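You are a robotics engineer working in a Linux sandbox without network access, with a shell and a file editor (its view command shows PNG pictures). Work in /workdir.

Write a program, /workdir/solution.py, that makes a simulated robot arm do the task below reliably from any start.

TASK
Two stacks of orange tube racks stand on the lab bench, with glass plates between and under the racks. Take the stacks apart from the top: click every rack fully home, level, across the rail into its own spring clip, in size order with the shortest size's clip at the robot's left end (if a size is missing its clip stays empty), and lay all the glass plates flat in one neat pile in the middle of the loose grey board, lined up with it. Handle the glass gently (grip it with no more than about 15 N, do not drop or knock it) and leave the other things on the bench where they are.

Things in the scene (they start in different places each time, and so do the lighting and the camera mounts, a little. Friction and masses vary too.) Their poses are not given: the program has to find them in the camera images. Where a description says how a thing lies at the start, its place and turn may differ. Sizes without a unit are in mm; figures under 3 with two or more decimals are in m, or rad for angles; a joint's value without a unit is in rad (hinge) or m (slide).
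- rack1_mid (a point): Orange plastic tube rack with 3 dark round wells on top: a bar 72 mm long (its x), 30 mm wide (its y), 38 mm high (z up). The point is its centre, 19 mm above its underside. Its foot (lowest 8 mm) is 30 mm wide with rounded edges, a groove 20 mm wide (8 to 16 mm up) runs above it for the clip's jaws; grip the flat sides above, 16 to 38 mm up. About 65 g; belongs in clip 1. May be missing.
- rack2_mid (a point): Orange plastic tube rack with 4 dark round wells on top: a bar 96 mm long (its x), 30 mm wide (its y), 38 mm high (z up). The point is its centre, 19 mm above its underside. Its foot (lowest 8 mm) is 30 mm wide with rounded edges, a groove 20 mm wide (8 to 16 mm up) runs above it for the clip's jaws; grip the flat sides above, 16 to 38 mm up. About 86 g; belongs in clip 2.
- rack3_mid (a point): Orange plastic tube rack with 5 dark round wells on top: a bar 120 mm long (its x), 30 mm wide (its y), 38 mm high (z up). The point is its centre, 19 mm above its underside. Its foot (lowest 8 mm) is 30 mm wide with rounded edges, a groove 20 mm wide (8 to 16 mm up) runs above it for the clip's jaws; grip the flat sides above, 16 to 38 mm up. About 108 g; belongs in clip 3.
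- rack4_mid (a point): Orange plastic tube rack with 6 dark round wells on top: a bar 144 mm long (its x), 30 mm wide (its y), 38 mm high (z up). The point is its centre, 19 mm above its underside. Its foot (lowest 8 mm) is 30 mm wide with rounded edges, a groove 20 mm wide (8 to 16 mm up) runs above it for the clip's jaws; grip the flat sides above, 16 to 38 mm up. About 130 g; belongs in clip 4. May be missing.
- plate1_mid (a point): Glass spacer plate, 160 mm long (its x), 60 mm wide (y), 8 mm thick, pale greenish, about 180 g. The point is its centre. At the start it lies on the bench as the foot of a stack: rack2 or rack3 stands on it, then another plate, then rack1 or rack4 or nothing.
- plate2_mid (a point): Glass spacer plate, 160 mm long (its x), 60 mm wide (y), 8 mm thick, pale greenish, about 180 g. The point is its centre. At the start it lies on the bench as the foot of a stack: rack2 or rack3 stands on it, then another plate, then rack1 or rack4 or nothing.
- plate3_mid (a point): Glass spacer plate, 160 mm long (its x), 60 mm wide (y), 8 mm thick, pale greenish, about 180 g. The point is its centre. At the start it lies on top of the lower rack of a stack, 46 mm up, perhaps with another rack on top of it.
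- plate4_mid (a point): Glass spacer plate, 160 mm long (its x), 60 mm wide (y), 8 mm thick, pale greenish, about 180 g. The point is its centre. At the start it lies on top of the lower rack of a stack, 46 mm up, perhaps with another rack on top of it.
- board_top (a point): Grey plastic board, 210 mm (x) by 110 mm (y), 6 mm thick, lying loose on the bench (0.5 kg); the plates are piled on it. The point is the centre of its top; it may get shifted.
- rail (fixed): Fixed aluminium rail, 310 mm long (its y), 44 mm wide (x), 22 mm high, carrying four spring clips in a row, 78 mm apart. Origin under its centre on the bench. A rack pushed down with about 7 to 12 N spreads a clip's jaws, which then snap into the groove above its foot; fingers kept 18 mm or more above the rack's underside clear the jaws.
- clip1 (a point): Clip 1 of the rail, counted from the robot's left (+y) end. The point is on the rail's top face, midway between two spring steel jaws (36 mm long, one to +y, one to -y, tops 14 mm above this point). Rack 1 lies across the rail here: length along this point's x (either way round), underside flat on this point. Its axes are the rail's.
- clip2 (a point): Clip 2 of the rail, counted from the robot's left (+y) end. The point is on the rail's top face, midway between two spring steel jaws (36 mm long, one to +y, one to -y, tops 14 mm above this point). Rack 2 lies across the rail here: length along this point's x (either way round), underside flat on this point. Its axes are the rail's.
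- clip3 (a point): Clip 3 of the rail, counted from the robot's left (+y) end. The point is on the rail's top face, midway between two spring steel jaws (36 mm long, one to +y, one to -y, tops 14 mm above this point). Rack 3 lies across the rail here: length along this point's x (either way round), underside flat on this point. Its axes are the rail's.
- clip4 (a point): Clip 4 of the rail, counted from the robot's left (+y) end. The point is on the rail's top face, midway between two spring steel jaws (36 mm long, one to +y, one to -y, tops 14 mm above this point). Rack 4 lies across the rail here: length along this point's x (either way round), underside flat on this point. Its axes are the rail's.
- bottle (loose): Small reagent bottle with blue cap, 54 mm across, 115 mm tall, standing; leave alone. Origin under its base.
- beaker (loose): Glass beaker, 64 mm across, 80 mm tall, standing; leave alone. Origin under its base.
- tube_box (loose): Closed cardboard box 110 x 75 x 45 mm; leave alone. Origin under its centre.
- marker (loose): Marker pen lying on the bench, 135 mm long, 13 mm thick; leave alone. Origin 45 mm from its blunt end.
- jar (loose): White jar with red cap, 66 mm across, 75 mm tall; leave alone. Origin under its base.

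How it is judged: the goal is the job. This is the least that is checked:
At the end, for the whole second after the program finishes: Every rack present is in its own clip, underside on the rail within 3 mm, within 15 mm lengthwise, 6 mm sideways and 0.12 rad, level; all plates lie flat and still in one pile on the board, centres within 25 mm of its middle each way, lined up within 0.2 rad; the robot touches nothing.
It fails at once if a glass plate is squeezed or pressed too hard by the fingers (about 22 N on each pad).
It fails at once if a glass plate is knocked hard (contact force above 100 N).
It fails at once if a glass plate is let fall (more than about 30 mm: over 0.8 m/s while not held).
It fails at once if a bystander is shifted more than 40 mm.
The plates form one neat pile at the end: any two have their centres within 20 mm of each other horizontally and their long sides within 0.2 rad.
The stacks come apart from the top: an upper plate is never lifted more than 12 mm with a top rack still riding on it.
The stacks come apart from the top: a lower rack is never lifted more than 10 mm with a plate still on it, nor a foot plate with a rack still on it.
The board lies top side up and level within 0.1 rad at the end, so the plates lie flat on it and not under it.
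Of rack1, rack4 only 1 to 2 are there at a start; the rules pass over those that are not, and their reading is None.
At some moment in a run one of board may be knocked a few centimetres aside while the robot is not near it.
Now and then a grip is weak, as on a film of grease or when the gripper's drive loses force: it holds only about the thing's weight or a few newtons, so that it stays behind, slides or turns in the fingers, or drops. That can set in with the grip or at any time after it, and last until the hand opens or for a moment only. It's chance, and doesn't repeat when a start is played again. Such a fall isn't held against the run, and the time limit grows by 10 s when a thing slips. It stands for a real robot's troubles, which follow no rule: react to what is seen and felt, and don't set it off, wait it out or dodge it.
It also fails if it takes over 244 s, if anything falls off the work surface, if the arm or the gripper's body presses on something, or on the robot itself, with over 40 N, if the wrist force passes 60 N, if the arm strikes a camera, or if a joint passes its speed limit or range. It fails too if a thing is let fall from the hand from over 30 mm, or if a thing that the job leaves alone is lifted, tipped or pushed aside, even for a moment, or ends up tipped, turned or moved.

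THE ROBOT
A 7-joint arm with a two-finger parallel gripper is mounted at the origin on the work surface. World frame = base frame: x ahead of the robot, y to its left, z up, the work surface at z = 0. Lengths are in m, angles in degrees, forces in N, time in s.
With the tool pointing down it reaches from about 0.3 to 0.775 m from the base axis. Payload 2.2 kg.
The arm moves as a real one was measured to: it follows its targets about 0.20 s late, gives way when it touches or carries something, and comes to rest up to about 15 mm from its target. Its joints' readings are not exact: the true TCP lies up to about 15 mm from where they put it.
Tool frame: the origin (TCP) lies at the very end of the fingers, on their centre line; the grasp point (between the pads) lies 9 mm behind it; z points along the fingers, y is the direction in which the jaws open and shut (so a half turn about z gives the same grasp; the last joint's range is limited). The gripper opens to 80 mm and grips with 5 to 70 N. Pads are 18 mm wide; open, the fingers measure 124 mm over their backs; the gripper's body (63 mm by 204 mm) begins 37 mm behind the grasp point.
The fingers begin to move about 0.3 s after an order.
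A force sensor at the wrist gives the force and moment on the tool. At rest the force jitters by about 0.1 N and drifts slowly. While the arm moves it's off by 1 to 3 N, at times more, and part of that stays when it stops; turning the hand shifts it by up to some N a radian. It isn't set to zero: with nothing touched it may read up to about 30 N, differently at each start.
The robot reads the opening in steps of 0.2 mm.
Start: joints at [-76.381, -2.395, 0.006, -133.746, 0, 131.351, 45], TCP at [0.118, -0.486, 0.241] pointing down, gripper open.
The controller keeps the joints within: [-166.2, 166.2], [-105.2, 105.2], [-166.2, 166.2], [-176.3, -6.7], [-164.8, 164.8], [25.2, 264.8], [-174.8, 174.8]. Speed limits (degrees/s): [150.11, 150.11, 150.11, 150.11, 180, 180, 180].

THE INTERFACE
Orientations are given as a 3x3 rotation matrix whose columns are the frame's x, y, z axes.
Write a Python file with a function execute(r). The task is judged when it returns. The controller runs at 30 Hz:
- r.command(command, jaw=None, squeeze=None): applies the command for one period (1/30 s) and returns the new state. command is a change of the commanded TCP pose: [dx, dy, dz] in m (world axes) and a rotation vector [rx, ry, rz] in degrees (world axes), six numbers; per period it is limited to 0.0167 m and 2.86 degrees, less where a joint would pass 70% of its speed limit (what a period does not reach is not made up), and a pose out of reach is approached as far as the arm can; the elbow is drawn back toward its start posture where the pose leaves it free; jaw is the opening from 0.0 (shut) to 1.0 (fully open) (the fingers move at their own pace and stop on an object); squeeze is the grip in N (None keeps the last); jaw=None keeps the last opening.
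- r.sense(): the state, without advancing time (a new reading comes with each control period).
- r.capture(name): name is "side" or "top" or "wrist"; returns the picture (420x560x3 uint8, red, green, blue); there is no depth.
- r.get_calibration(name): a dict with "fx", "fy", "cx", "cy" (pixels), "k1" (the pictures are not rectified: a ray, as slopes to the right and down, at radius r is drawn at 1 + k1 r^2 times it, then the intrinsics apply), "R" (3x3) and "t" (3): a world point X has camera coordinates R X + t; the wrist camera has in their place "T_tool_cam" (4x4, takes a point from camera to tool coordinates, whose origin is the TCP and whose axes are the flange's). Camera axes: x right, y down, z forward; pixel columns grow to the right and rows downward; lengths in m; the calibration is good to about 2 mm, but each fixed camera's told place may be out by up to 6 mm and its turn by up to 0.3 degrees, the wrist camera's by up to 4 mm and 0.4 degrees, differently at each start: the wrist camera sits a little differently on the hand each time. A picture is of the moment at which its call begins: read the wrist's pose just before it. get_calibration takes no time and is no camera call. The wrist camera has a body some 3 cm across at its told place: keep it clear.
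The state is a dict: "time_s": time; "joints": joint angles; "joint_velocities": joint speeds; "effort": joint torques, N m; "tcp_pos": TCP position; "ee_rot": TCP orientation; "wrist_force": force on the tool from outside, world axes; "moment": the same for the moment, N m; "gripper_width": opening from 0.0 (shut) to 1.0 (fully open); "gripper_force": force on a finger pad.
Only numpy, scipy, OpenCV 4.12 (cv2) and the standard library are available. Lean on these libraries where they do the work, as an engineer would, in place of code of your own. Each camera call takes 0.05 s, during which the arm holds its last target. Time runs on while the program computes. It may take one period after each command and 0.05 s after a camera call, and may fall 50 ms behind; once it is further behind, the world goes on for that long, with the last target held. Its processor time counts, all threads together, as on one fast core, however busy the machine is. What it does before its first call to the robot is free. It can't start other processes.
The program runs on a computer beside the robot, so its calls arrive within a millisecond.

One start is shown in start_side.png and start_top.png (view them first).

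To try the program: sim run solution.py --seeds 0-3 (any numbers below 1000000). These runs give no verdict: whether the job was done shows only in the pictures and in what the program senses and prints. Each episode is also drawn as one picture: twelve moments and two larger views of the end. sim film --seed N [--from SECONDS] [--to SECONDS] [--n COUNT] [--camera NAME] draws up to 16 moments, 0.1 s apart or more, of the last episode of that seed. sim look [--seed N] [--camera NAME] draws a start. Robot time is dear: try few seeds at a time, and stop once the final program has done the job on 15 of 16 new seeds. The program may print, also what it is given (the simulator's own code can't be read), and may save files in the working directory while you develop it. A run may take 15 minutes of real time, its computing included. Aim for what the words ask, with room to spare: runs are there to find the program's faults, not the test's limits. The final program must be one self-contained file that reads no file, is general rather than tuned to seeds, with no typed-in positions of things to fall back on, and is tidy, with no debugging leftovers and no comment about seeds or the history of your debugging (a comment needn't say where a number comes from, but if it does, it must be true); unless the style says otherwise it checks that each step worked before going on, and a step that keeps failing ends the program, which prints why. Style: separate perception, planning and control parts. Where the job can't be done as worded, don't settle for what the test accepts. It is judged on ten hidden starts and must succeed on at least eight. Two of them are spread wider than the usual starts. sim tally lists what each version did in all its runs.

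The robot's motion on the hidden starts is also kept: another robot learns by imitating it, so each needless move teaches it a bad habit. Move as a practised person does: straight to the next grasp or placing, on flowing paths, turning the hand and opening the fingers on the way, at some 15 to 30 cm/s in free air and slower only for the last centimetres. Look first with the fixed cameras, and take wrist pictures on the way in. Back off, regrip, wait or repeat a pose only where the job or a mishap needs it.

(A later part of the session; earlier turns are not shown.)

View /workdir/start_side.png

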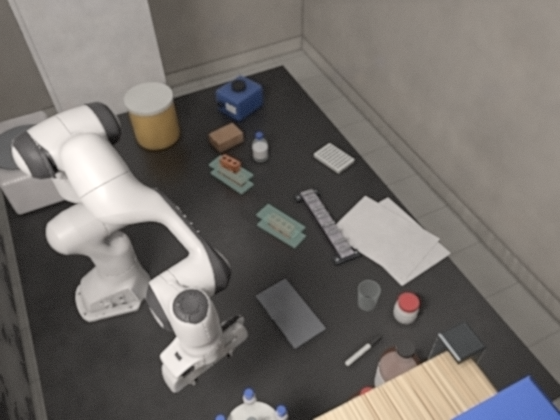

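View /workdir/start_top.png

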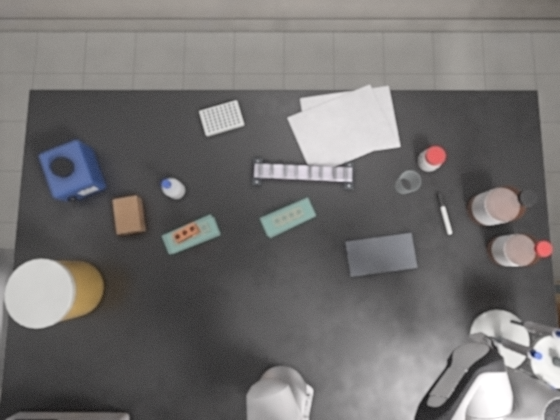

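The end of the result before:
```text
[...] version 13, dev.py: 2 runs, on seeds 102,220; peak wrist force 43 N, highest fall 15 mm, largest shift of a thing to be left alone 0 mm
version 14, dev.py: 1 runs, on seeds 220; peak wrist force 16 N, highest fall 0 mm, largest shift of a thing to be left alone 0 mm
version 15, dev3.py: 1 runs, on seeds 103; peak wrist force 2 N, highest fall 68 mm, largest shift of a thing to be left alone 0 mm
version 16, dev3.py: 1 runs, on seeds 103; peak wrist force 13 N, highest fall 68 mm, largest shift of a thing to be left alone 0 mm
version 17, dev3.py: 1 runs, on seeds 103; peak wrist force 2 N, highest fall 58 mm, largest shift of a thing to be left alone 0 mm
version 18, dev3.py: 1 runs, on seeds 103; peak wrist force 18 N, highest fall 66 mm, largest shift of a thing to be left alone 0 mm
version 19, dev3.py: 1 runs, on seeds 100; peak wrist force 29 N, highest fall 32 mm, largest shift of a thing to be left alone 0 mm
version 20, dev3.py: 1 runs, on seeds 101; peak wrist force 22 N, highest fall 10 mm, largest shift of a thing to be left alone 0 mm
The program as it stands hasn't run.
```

```bash
cd /workdir && sed -n 620,1240p solution.py
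```

```bash
cd /workdir && sed -n 1240,1420p solution.py
```

```bash
cd /workdir && cat src/e_task.py; cat src/z_dev.py
```

```text

    def spread(self, thing, joints):
        """Standard deviations of a thing's pose relative to the camera."""
        return np.sqrt(np.diag(self.predict(thing, joints)[2]))

    def fit(self, view, thing, marks, start, robust=True):
        """The pose near start that best suits both the marks and the filter; changes nothing."""
        pose, _, S = self.predict(thing, view.joints, view.rates)
        root = np.linalg.cholesky(S)
        noise = 0.45 * np.sqrt(max(len(marks.points) / 8, 1))
        first = np.linalg.solve(root, gap(relative(pose, start), np.eye(4)))

        def residuals(change):
            w = first + change
            e = mark_errors(view, pose @ twist(root @ w), marks)
            return np.r_[(np.sign(e) * np.sqrt(np.log1p(e * e)) if robust else e) / noise, w]

        result = least_squares(residuals, np.zeros(6), method="lm", max_nfev=100, xtol=1e-3, ftol=1e-4)
        delta = root @ (first + result.x)
        return Fit(delta, root @ np.linalg.inv(result.jac.T @ result.jac) @ root.T, pose @ twist(delta))

    def accept(self, view, thing, fit):
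        """Update the filter with a fit, unless that is implausible."""
        _, H, S = self.predict(thing, view.joints, view.rates)
        if fit.delta @ np.linalg.solve(S, fit.delta) > 40:
            return False
        gain = np.linalg.solve(S, H @ self.covariance).T
        change = gain @ fit.delta
        self.covariance -= gain @ (S - fit.covariance) @ gain.T
        self.covariance = (self.covariance + self.covariance.T) / 2
        self.covariance[:7, :7] += self.DRIFT * (not thing.held)
        self.offsets, self.lag = self.offsets + change[:7], self.lag + change[13]
        self.mount = self.mount @ twist(change[7:13])
        for other, slot in self.slots.items():
            other.pose = other.pose @ twist(change[slot])
        view.joints = view.joints - change[13] * view.rates
        view.pose = self.tool(view.joints) @ self.mount
        thing.sightings += 1
        return True


class Eyes:
    """Measures things in wrist pictures. Each see_... method tells whether it succeeded."""

    def __init__(self, tracker):
        self.tracker = tracker
        self.fingers = Thing("fingers", None, np.eye(4))
        tracker.put(self.fingers, np.eye(4), [0.0001] * 3 + [0.01] * 3, held=True)

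    def see_fingers(self, view, opening):
        """Calibrates the camera's seat on the hand."""
        tool, feature = self.tracker.tool(view.joints), 100 * np.log(view.grey + 10)
        seams, tips = pad_edges(opening)
        reach = np.arange(-1, 2) * 0.0004 if self.fingers.sightings else np.arange(-7, 8) * 0.0008
        shifts = np.array(list(product(reach, repeat=3)))
        scores = edge_scores(view, feature, tool, seams, shifts, 30) + \
            0.3 * edge_scores(view, feature, tool, tips, shifts, 30, signed=False)
        pose = tool @ frame(shifts[scores.argmax()])
        for _ in range(2):
            marks = join([find_edges(view, feature, pose, seams, 2, 12)[0],
                          find_edges(view, feature, pose, tips, 2, 12, signed=False)[0]])
            fit = self.tracker.fit(view, self.fingers, marks, pose)
            pose = fit.pose
        good = (np.abs(mark_errors(view, pose, marks)) < 0.8).sum() > 0.7 * (len(seams.points) + len(tips.points))
        return good and self.tracker.accept(view, self.fingers, fit)

    def fit_outline(self, view, thing, start, reaches, close=False):
        """Fit of a flat thing's outline, or None, and whether any edge is missing.

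        An end and a side must match; from close by, both sides will do as well.
        """
        feature, contrast = flat_feature(view, thing)
        pose, fit = start, None
        for reach in reaches:
            sides = silhouette(thing.size, relative(pose, view.pose)[:3, 3])
            found = [find_edges(view, feature, pose, side, reach, contrast) for side in sides]
            marks = join([m for m, _ in found])
            if len(marks.points) < 16:
                break
            fit = self.tracker.fit(view, thing, marks, pose)
            pose = fit.pose
        matched = np.array([(np.abs(mark_errors(view, pose, m)) < 1.2).sum() for m, _ in found])
        in_view = np.array([n for _, n in found])
        seen = matched > np.maximum(0.5 * in_view, 5)
        good = seen[0::2].any() and seen[1::2].any() and matched.sum() > 0.65 * in_view.sum()
        return fit if good or close and seen[1::2].all() else None, np.any(~seen & (in_view > 10))

    def see_plate_close(self, view, plate):
        """A plate between the fingers."""
        reaches = (12, 5, 2) if plate.held else (4, 2)
        fit, _ = self.fit_outline(view, plate, self.tracker.world_pose(plate, view.joints), reaches, close=True)
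        return bool(fit) and self.tracker.accept(view, plate, fit)

    def see_flat(self, view, thing, span=0.0, turn=0):
        """A plate or the board: close to where it is expected, or else within span and turn degrees."""
        tracker = self.tracker
        pose, spread = tracker.world_pose(thing, view.joints), tracker.spread(thing, view.joints)
        if not span or spread[:2].max() < 0.003:
            fit, missing = self.fit_outline(view, thing, pose, (8, 4, 2))
            if fit and tracker.accept(view, thing, fit):
                return True
            if not span or not (fit or missing):
                return False
        feature, contrast = flat_feature(view, thing)
        heights = (0,) if spread[2] < 0.002 else (-1.2 * spread[2], 0, 1.2 * spread[2])
        _, start = max((search_outline([(view, feature)], pose @ frame((0, 0, dz)), thing.size, span, fan(turn, 2.5),
                                       0.002, 2 * contrast) for dz in heights), key=lambda found: found[0])
        before = tracker.covariance.copy()
        tracker.loosen(thing, LOOSE * [1, 1, 0, 0, 0, 1])
        fit, _ = self.fit_outline(view, thing, start, (5, 3, 2))
        if fit and tracker.accept(view, thing, fit):
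            return True
        tracker.covariance = before
        return False

    def see_rack(self, view, rack, numbers, span=0.05):
        """A standing rack whose wells are all in view; tells its size from among the given numbers."""
        pose = rack.pose
        for row in well_rows(*find_wells(view, pose[2, 3] + WELL_RISE)):
            number, axis = len(row) - 2, row[-1] - row[0]
            pitch = np.linalg.norm(axis) / (len(row) - 1)
            if number not in numbers or np.linalg.norm(row.mean(axis=0) - pose[:3, 3]) > span:
                continue
            beyond = view.project(row[[0, -1]] + np.outer([-1, 1], axis) / (len(row) - 1) * 1.4)
            could_be_longer = number < (max(RACK) if span > 0.1 else max(numbers))
            if could_be_longer and (sample(view.clear, beyond[None]).min() < 0.99 or row_goes_on(view, row).any()):
                continue
            row = row[::-1] if axis @ pose[:3, 0] > 0 else row
            eye, axis = view.pose[:3, 3], row[0] - row[-1]
            start = frame(eye + (row.mean(axis=0) - eye) * WELL_PITCH / pitch - [0, 0, WELL_RISE],
                          np.arctan2(axis[1], axis[0]))
            if start[2, 3] < RACK_HEIGHT - 0.008:
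                continue
            if span > 0.1:
                self.tracker.put(rack, start, FALLEN * [1, 1, 1, 0.01, 1, 1])
            if self.fit_wells(view, rack, well_marks(view, row, number), start):
                rack.identify(number)
                return True
        return False

    def see_rack_close(self, view, rack):
        """A rack between the fingers, of which only the wells on the camera's side are in view."""
        pose = self.tracker.world_pose(rack, view.joints)
        for row in well_rows(*find_wells(view, pose[2, 3] + WELL_RISE)):
            local = apply(np.linalg.inv(pose), row)
            if np.abs(local[:, 1]).max() < 0.012 and len(row) <= rack.number + 2:
                ahead = 1 if relative(pose, view.pose)[0, 3] > 0 else -1
                row = row[np.argsort(-ahead * local[:, 0])]
                if not row_goes_on(view, row)[0]:
                    marks = well_marks(view, row, rack.number)
                    return self.fit_wells(view, rack, marks._replace(points=marks.points * [ahead, 1, 1]), pose)
        return False

    def fit_wells(self, view, rack, marks, start):
        fit = self.tracker.fit(view, rack, marks, start, robust=False)
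        return np.abs(mark_errors(view, fit.pose, marks)).max() < 2.0 and self.tracker.accept(view, rack, fit)

    def see_rail(self, view, rail):
        """The rail, by its long edges and its bolts; these may be hidden once it is well known."""
        reach = np.minimum(3 * self.tracker.spread(rail, view.joints)[:2] + 0.002, 0.025)
        shifts = grid_points(*(np.arange(-r, r, 0.0008) for r in reach), 0.0).reshape(-1, 3)
        bolts, found = [], []
        for centre in BOLTS:
            if sample(view.clear, view.project(apply(rail.pose, [[centre]]))).item() > 0.99:
                rim = ring(centre, BOLT_RADIUS)
                scores = edge_scores(view, view.grey, rail.pose, rim, shifts, 20)
                if scores.max() > 0.62:
                    found.append(shifts[scores.argmax()])
                    bolts.append(find_edges(view, view.grey, rail.pose @ frame(found[-1]), rim, 2, 8)[0])
        pose = rail.pose
        if bolts:
            pose = self.tracker.fit(view, rail, join(bolts), pose @ frame(np.mean(found, axis=0)), robust=False).pose
        elif reach.max() > 0.006:
            return False
        c = corners(RAIL)
        edges = join([segment(c[0], c[1], 0.006), segment(c[2], c[3], 0.006)])
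        for pixels in (4, 2):
            sides, in_view = find_edges(view, view.grey, pose, edges, pixels, 10)
            fit = self.tracker.fit(view, rail, join(bolts + [sides]), pose)
            pose = fit.pose
        good = (np.abs(mark_errors(view, pose, sides)) < 1.2).sum() > max(0.4 * in_view, 6)
        good = good and all(np.median(np.abs(mark_errors(view, pose, bolt))) < 1.5 for bolt in bolts)
        return good and self.tracker.accept(view, rail, fit)

    def see_fallen_plate(self, view, plate, spot, others):
        """A plate lying flat or aslant anywhere around a spot, and not one of the other plates."""
        def search(guess, span, turns, res):
            return search_outline([(view, view.green)], guess, PLATE, span, turns, res, 4, weakest=0.3)

        flat = sorted((search(frame((*spot, z)), 0.12, fan(90, 5), 0.004) for z in np.arange(0.008, 0.08, 0.012)),
                      key=lambda found: -found[0])
        for _, guess in flat[:3]:
            slants = product((-0.008, 0, 0.008), (-0.2, 0, 0.2), (-0.3, -0.15, 0, 0.15, 0.3))
            _, start = max((search(guess @ twist([0, 0, dz, roll, pitch, 0]), 0.02, fan(8, 4), 0.003)
                            for dz, roll, pitch in slants), key=lambda found: found[0])
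            self.tracker.put(plate, start, FALLEN)
            fit, _ = self.fit_outline(view, plate, start, (10, 6, 3, 2))
            if fit and not any(np.all(np.abs(gap(fit.pose, t.pose)[:3]) < (0.01, 0.01, 0.004)) for t in others):
                return self.tracker.accept(view, plate, fit)
        return False

    def see_toppled_rack(self, view, rack, spot):
        """A rack on its side anywhere around a spot. Its frame is given the y axis that points to the wells."""
        score, start = search_outline([(view, -view.blue)], frame((*spot, rack.size[2])), rack.size,
                                      0.16, fan(90, 4), 0.003, 15, weakest=0.3, fill=50)
        self.tracker.put(rack, start, FALLEN * [1, 1, 0.2, 0.2, 1, 1])
        fit = score > 0.6 and self.fit_outline(view, rack, start, (10, 6, 3, 2))[0]
        if not fit:
            return False
        face = grid_points(np.linspace(-0.4, 0.4, 40) * rack.size[0], np.linspace(-0.014, 0.014, 57), 0.0)
        profile = np.log(sample(view.grey, view.project(apply(fit.pose, face))).mean(axis=1))
        right, left = (np.abs(np.diff(half, 2)).sum() for half in (profile[:29], profile[28:]))
        if max(left, right) < 3 * min(left, right) or not self.tracker.accept(view, rack, fit):
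            return False
        if left > right:  # the groove lies on the side of the foot
            self.tracker.put(rack, rack.pose @ HALF_TURN, SETTLED)
        return True

    def peek(self, view, rack, numbers):
        """Improve the guess of the rack that shows through an upper plate."""
        fits = {k: search_outline([(view, -view.green)], rack.pose, RACK[k], 0.03, fan(45, 3), 0.002, 5, weakest=0.5)
                for k in numbers}
        best, *others = sorted(fits, key=lambda k: -fits[k][0])
        if fits[best][0] > 0.4:
            rack.pose = fits[best][1]
            if all(fits[k][0] < 0.7 * fits[best][0] for k in others):
                rack.identify(best)

# ======================================================================== planning

class Grasp(namedtuple("Grasp", "shift lean")):
    """How far off a thing's middle it is gripped, and how the hand leans about the jaws' axis."""

    @property
    def effort(self):
        return abs(self.shift / 0.015) ** 3 + (self.lean / 0.25) ** 2 + 0.7 * any(self)


# room is the hand's clearance at the grasp. A step with an aside only shifts the thing by that much on the bench.
Step = namedtuple("Step", "stack grasp pick_turned place_turned room cost aside", defaults=[None])

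GRIP_DEPTH = {"rack": 0.0155, "plate": 0.0057}  # of the fingertips below the top face
OPENING = {"rack": 0.050, "plate": FULL_OPENING}
TOLERANCE = {"rack": (0.008, 0.003, 0.003, 0.06, 0.055, 0.05), "plate": (0.008, 0.008, 0.005, 0.06, 0.05, 0.08)}
RELEASE_ROOM, RIGHTING_ROOM = 0.012, 0.020
PAD_HALF_WIDTH = 0.009
CLEARANCE, LEAST_CLEARANCE, TRAVEL_CLEARANCE = 0.008, 0.0045, 0.015
SLIDE_COST, PARK_COST, HOPELESS_COST = 16, 30, 120
PATIENCE, TRIES = 4, 7
GRASPS = sorted((Grasp(shift / 1000, np.radians(lean)) for shift, lean in
                 product((0, -10, 10, -20, 20, -30, 30), (0, -12, 12, -24, 24)) if shift * lean >= 0),
                key=lambda grasp: grasp.effort)
# A positive lean lowers the wrist camera, so the steepest one is only taken the other way.
END_GRASPS = [Grasp(end * 0.066, end * np.radians(lean)) for end, leans in ((1, (0, 12, 24)), (-1, (0, 12, 24, 36)))
              for lean in leans]


class Scene:
    """What lies where. stacks holds the things still to be moved, each stack from the bottom up."""

    def __init__(self, rail, board, stacks, bystanders):
        self.rail, self.board, self.stacks, self.bystanders = rail, board, stacks, bystanders
        self.clipped, self.pile = [], []
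        self.anchor = rail.pose[:3, 3] * [1, 1, 0]
        self.pile_offset = np.zeros(2)  # from the middle of the board

    def realign(self):
        """Give what only the fixed cameras have seen the correction that the wrist camera found for the rail."""
        shift = self.rail.pose[:3, 3] * [1, 1, 0] - self.anchor
< truncated lines 270-321 >
...e thing's frame."""
    lift = PAD_HALF_WIDTH * abs(np.sin(grasp.lean))
    T = hand_pose(np.array([grasp.shift, 0, lift - GRIP_DEPTH[kind], 0, grasp.lean, 0]))
    return TURNS[turned] @ T


@lru_cache
def hand_points(opening):
    """Points on the fingers, the gripper's body, the camera and the wrist, in the tool frame."""
    fingers = [(x, side * (opening / 2 + y), z) for x, side, (y, z) in
               product((-0.01, 0.01), (-1, 1), ((0, 0), (0.014, 0), (0.016, -0.016), (0.022, -0.03)))]
    body = product(np.linspace(-0.0315, 0.0315, 5), np.linspace(-0.102, 0.102, 15), (-0.046,))
    flanks = product((-0.0315, 0.0315), np.linspace(-0.102, 0.102, 11), (-0.062, -0.08, -0.11))
    camera = product((0.065, 0.101), (-0.008, 0.028), (-0.073,))
    wrist = [(r * np.cos(a), r * np.sin(a), z) for r, z in ((0.06, -0.13), (0.1, -0.2)) for a in np.arange(8) * np.pi / 4]
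    return np.array([*fingers, *body, *flanks, *camera, *wrist])


def underside(size):
    return grid_points(np.linspace(-0.5, 0.5, 9) * size[0], np.linspace(-0.5, 0.5, 3) * size[1], -size[2]).reshape(-1, 3)


@lru_cache
def grasp_points(kind, opening):
    """The hand's points in the thing's frame, by (grasp, turned)."""
    return np.array([[apply(grasp_frame(kind, grasp, turned), hand_points(opening)) for turned in (0, 1)]
                     for grasp in GRASPS])


def clearance(X, obstacles):
    """Least distance from each set of points to the obstacles; negative where they overlap."""
    least = np.full(X.shape[:-2], CLEARANCE)
    middle = X.reshape(-1, 3).mean(axis=0)
    for o in obstacles:
        if plan_distance(middle, o) < 0.22:
            across, above = plan_distance(X, o), X[..., 2] - o.top
            least = np.minimum(least, np.maximum(across, above).min(axis=-1))
    return least


def crowding(room):
    return ((CLEARANCE - room) / 0.002) ** 2 + 10 * (room < LEAST_CLEARANCE)


def wrist_yaw(T):
    """The tool's yaw, counted so that the last joint is at mid range when it equals the bearing plus 45 degrees."""
    middle = np.arctan2(T[1, 3], T[0, 3]) + np.pi / 4
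    return middle + wrap(yaw_of(T) - middle), middle


def strain(T):
    """Cost of a tool pose that is near the end of the last joint's range or of the arm's reach."""
    yaw, middle = wrist_yaw(T)
    reach = np.hypot(*apply(T, (0, 0, -0.22))[:2])
    return (max(abs(yaw - middle) - np.radians(157), 0) / 0.03) ** 2 + (max(reach - 0.74, 0.3 - reach, 0) / 0.005) ** 2


def contortion(T):
    """Cost of the joint angles that the arm takes on for a steeply leaning tool pose."""
    yaw, middle = wrist_yaw(T)
    q = np.array([middle - np.pi / 4, 0.3, 0, -2.3, 0, 2.6, middle - yaw])
    for share in (0.2, 0.25, 0.33, 0.5, 1, 1, 1):
        pose, jacobian = kinematics(q)
        q += share * np.linalg.pinv(jacobian) @ gap(T, pose)
    miss = np.linalg.norm(gap(T, kinematics(q)[0]))
    return 4 * q[2] ** 2 + q[4] ** 2 + (q[5] - 2.1) ** 2 + q[6] ** 2 / 4 + 100 * (max(abs(q[6]) - 2.5, 0) + miss)


def choose_grasp(thing, goals, at_pick, at_place, yaw_now=None):
    """(grasp, pick_turned, place_turned, room, cost) that keeps the hand clear at both ends with little turning."""
    kind = thing.kind
    opened, released = grasp_points(kind, OPENING[kind]), grasp_points(kind, thing.size[1] + RELEASE_ROOM)
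    overhang = min(clearance(apply(goal, underside(thing.size)), at_place) for goal in goals)
    best = None
    for i, grasp in enumerate(GRASPS):
        effort = grasp.effort + crowding(overhang)
        if best and effort >= best[-1]:
            break
        picks = [thing.pose @ grasp_frame(kind, grasp, turned) for turned in (0, 1)]
        places = [goals[0] @ grasp_frame(kind, grasp, turned) for turned in (0, 1)]
        room = clearance(apply(thing.pose, opened[i]), at_pick)
        pick_cost = crowding(room) + [strain(T) for T in picks]
        place_cost = crowding(np.min([clearance(apply(goal, released[i]), at_place) for goal in goals], axis=0)) \
            + [strain(T) for T in places]
        for a, b in product((0, 1), repeat=2):
            cost = effort + pick_cost[a] + place_cost[b]
            if yaw_now is not None:
                start, end = wrist_yaw(picks[a])[0], wrist_yaw(places[b])[0]
                cost += 0.3 * (abs(start - yaw_now) + abs(end - start)) + 0.1 * abs(end - wrist_yaw(places[b])[1])
            if not best or cost < best[-1]:
                best = (grasp, a, b, room[a], cost)
    return best


def hemmed_in(thing, step):
    """Whether a thing is a plate on the bench that leaves the hand too little room for a balanced grasp."""
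    return thing.kind == "plate" and thing.pose[2, 3] < 1.5 * PLATE[2] and step.room < LEAST_CLEARANCE


def plan_slide(scene, step, yaw_now):
    """A step that takes a hemmed-in plate by one end and draws it clear; the given step if there is none."""
    plate = scene.stacks[step.stack][-1]
    obstacles = scene.obstacles(but=[plate])
    hand = hand_points(OPENING["plate"])
    shifts = np.array([d * np.array([np.cos(a), np.sin(a), 0])
                       for d in (0.03, 0.05, 0.07, 0.1) for a in np.arange(12) * np.pi / 6])

    def room_on_the_way(points):
        return clearance(points + shifts[:, None, None] * np.linspace(0.2, 1, 5)[:, None, None], obstacles).min(axis=1)

    def grasp_cost(choice):
        tool = plate.pose @ grasp_frame("plate", *choice)
        return (crowding(clearance(apply(tool, hand), obstacles)) + strain(tool) + abs(choice[0].lean)
                + 0.3 * abs(wrist_yaw(tool)[0] - yaw_now))

    middles = apply(plate.pose, grasp_points("plate", OPENING["plate"])[0])
    afterwards = clearance(middles + shifts[:, None, None], obstacles).max(axis=1)
    for_plate = room_on_the_way(apply(plate.pose, underside(PLATE)))
    for grasp, turned in sorted(product(END_GRASPS, (0, 1)), key=grasp_cost)[:8]:
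        tool = plate.pose @ grasp_frame("plate", grasp, turned)
        room = np.min([afterwards, for_plate, room_on_the_way(apply(tool, hand))], axis=0)
        room = np.minimum(room, clearance(apply(tool, hand), obstacles))
        cost = crowding(room) + [strain(frame(d) @ tool) + 10 * np.linalg.norm(d) for d in shifts]
        i = cost.argmin()
        if room[i] > LEAST_CLEARANCE and cost[i] < SLIDE_COST:
            return Step(step.stack, grasp, turned, turned, room[i], SLIDE_COST, shifts[i])
    return step


def plan_parking(scene, index, yaw_now):
    """A step that stands a rack on the bench until its clip is free."""
    rack = scene.stacks[index][-1]
    aside = free_spot(scene, rack) + [0, 0, RACK_HEIGHT] - rack.pose[:3, 3]
    grasp, turned, _, room, cost = choose_grasp(rack, [rack.pose], scene.obstacles(scene.stacks[index]), [], yaw_now)
    return Step(index, grasp, turned, turned, room, cost, aside)


def plan_righting(scene, rack):
    """How to get a rack from its side onto its foot: two quarter turns, by way of standing it on one end.

    Returns a (thing, tool pose to grip at, tool pose to let go at) for each move.
    """
    length, width, height = rack.size
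    obstacles, hand = scene.obstacles(), hand_points(width + RIGHTING_ROOM)
    spot, yaws = free_spot(scene, rack), np.arange(16) * np.pi / 8

    def tool(x, z, lean):
        return hand_pose(np.array([x, 0, z, 0, lean * np.pi / 4, 0]))

    def cost(T):
        return crowding(clearance(apply(T, hand), obstacles)) + strain(T) + contortion(T)

    def side_grip(side, pose):
        """side tells on which side of the hand the wells are."""
        return pose @ frame((0, 0, 0), np.pi * (side < 0)) @ tool(0.02 - length / 2, -height / 2, -1)

    moves = []
    side = min((1, -1), key=lambda side: cost(side_grip(side, rack.pose)))
    if cost(side_grip(side, rack.pose)) > SLIDE_COST:  # first carry it into the open
        grips = [turn @ tool(x * length, -height / 2, 0) for x in (0, -0.15, 0.15, -0.3, 0.3) for turn in TURNS]
        grip = min(grips, key=lambda T: cost(rack.pose @ T) + 50 * abs(T[0, 3]))
        side = 1 if grip[0, 0] > 0 else -1
        there = min((frame(spot + [0, 0, height], yaw) for yaw in yaws),
                    key=lambda pose: cost(pose @ grip) + cost(side_grip(side, pose)))
        moves.append((rack, rack.pose @ grip, there @ grip))
        rack = Thing(rack.kind, rack.size, there)
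    on_end = tool(0, length - 0.02, 1)
    costs = np.array([cost(frame(spot, yaw) @ on_end) for yaw in yaws])
    upended = frame(spot, yaws[np.argmin(costs + np.roll(costs, 4 * side))])
    moves.append((rack, side_grip(side, rack.pose), upended @ frame((0, 0, 0), -side * np.pi / 2) @ on_end))
    moves.append((Thing("upended rack", np.array([width, height, length]), upended @ frame((0, 0, length))),
                  upended @ frame((0.003, 0, 0)) @ on_end,
                  min((frame(spot, yaw) @ tool(0.02 - length / 2, width / 2 + 0.003, -1) for yaw in yaws), key=cost)))
    if max(cost(T) for _, *tools in moves for T in tools) > HOPELESS_COST:
        raise Failure("the hand has no room to right a toppled rack")
    return moves


def plan_step(scene, hand):
    """The first step of the order of work that leaves the hand the most room.

    A mishap is put right first; if that keeps failing, whatever else may be in the way gets its turn.
    """
    stacks, fixtures = scene.stacks, scene.fixtures()

    def blocked(heights, index):
        """Whether a rack has to wait on the bench because a stack reaches under its place on the rail."""
        rack = stacks[index][heights[index] - 1]
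        if rack.kind != "rack" or rack.set_downs:
            return False
        rest = [box_obstacle(t.pose, t.size) for stack, n in zip(stacks, heights) for t in stack[:n] if t is not rack]
        return any(clearance(apply(scene.seat(k), underside(RACK[k])), rest) < 0.006 for k in scene.numbers(rack))

    def step(heights, index, yaw_now=None):
        if blocked(heights, index):
            return Step(index, None, 0, 0, CLEARANCE, PARK_COST)
        thing = stacks[index][heights[index] - 1]
        done = [t for stack, n in zip(stacks, heights) for t in stack[n:]]
        plates = len(scene.pile) + sum(t.kind == "plate" for t in done)
        others = [box_obstacle(t.pose, t.size) for i, n in enumerate(heights) if i != index for t in stacks[i][:n]]
        below = [box_obstacle(t.pose, t.size) for t in stacks[index][:heights[index] - 1]]
        racks = [box_obstacle(scene.seat(k), RACK[k]) for t in scene.clipped + done if t.kind == "rack"
                 for k in scene.numbers(t) if thing.kind == "plate" or t.number]
        pile = [box_obstacle(scene.layer(plates - 1), PLATE)] if plates else []
        at_place = others + below + racks + (fixtures if thing.kind == "plate" else scene.bystanders + pile)
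        best = Step(index, *choose_grasp(thing, scene.destinations(thing, plates),
                                         fixtures + others + racks + pile, at_place, yaw_now))
        return best._replace(cost=SLIDE_COST) if hemmed_in(thing, best) else best

    def options(heights):
        return [(i, heights[:i] + (n - 1,) + heights[i + 1:]) for i, n in enumerate(heights) if n]

    @lru_cache(None)
    def cost_to_finish(heights):
        best = np.inf if any(heights) else 0.0
        for i, after in options(heights):
            if best > 0:
                best = min(best, step(heights, i).cost + cost_to_finish(after))
        return best

    def total(choice):
        first, after = choice
        thing = stacks[first.stack][-1]
        way = 2 * np.linalg.norm(thing.pose[:2, 3] - hand[:2]) - 15 * thing.pose[2, 3]
        return first.cost + cost_to_finish(after) + way + PARK_COST * thing.mishaps

    heights = tuple(map(len, stacks))
    if not any(heights):
        return None
    upset = [i for i, _ in options(heights) if 0 < stacks[i][-1].mishaps < PATIENCE]
    if upset:
        first = step(heights, upset[-1], hand[3])
    else:
        first = min(((step(heights, i, hand[3]), after) for i, after in options(heights)), key=total)[0]
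    thing = stacks[first.stack][-1]
    if blocked(heights, first.stack):
        first = plan_parking(scene, first.stack, hand[3])
    elif hemmed_in(thing, first):
        first = plan_slide(scene, first, hand[3])
    if max(first.cost, crowding(first.room)) > HOPELESS_COST:
        raise Failure(f"the hand has no room to move {thing}")
    return first


class Move:
    """One smooth stroke of the hand coordinates; the reference path is the sum of overlapping strokes."""

    def __init__(self, change, start, cruise, ramp):
        self.change, self.start, self.ramp, self.cruise = np.array(change, float), start, ramp, max(cruise, ramp)

    @classmethod
    def paced(cls, change, start, speed, ramp):
        """A stroke that stays below the given speed and the hand's top rates of turning and leaning."""
        times = np.linalg.norm(change[:3]) / speed, np.linalg.norm(change[3:]) / 1.15, np.linalg.norm(change[4:]) / 0.45
        return cls(change, start, max(times), ramp)

    @property
    def end(self):
        return self.start + self.cruise + self.ramp

    def progress(self, t):
        def run_up(dt):
            u = np.clip(dt / self.ramp, 0, 1)
            return self.ramp * u ** 3 * (1 - u / 2) + np.maximum(dt - self.ramp, 0)

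        return (run_up(t - self.start) - run_up(t - self.start - self.cruise)) / self.cruise


def vertical(dz):
    return np.array([0, 0, dz, 0, 0, 0])


def plan_route(start, goal, points, obstacles, lowest, now):
    """Rise, traverse and descent, overlapped as far as the obstacles allow. points move with the tool."""
    across = Move.paced((goal - start) * [1, 1, 0, 1, 1, 1], now, 0.27, 0.55)
    length = np.linalg.norm(across.change[:2]) + 0.1 * np.abs(across.change[3:]).max()
    stations = np.linspace(0, 1, int(length / 0.015) + 2)
    X = np.array([apply(hand_pose((start + s * across.change) * [1, 1, 0, 1, 1, 1]), points) for s in stations])
    needed = CLEARANCE - X[..., 2].min(axis=1)
    for o in obstacles:
        over = np.where(plan_distance(X, o) < TRAVEL_CLEARANCE, o.top + TRAVEL_CLEARANCE - X[..., 2], 0)
        needed = np.maximum(needed, over.max(axis=1))
    top = max(start[2], goal[2], lowest, needed.max() if length > 0.005 else 0)
    rise = Move.paced(vertical(top - start[2]), now, 0.20, 0.4)
    descent = Move.paced(vertical(goal[2] - top), now, 0.12, 0.45)

    def safe(strokes):
        t = np.arange(now, across.end, 0.03)
        s = across.progress(t)
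        z = start[2] + sum(m.change[2] * m.progress(t) for m in strokes)
        under_way = (s * length > 0.0025) & ((1 - s) * length > 0.0025)
        return np.all((z > np.interp(s, stations, needed) - 0.002) | ~under_way)

    while not safe([rise]):
        across.start += 0.05
    descent.start = max(across.end + 0.3 - (descent.end - descent.start), rise.end - rise.ramp if top > start[2] else now)
    while not safe([rise, descent]):
        descent.start += 0.05
    return [rise, across, descent]
```

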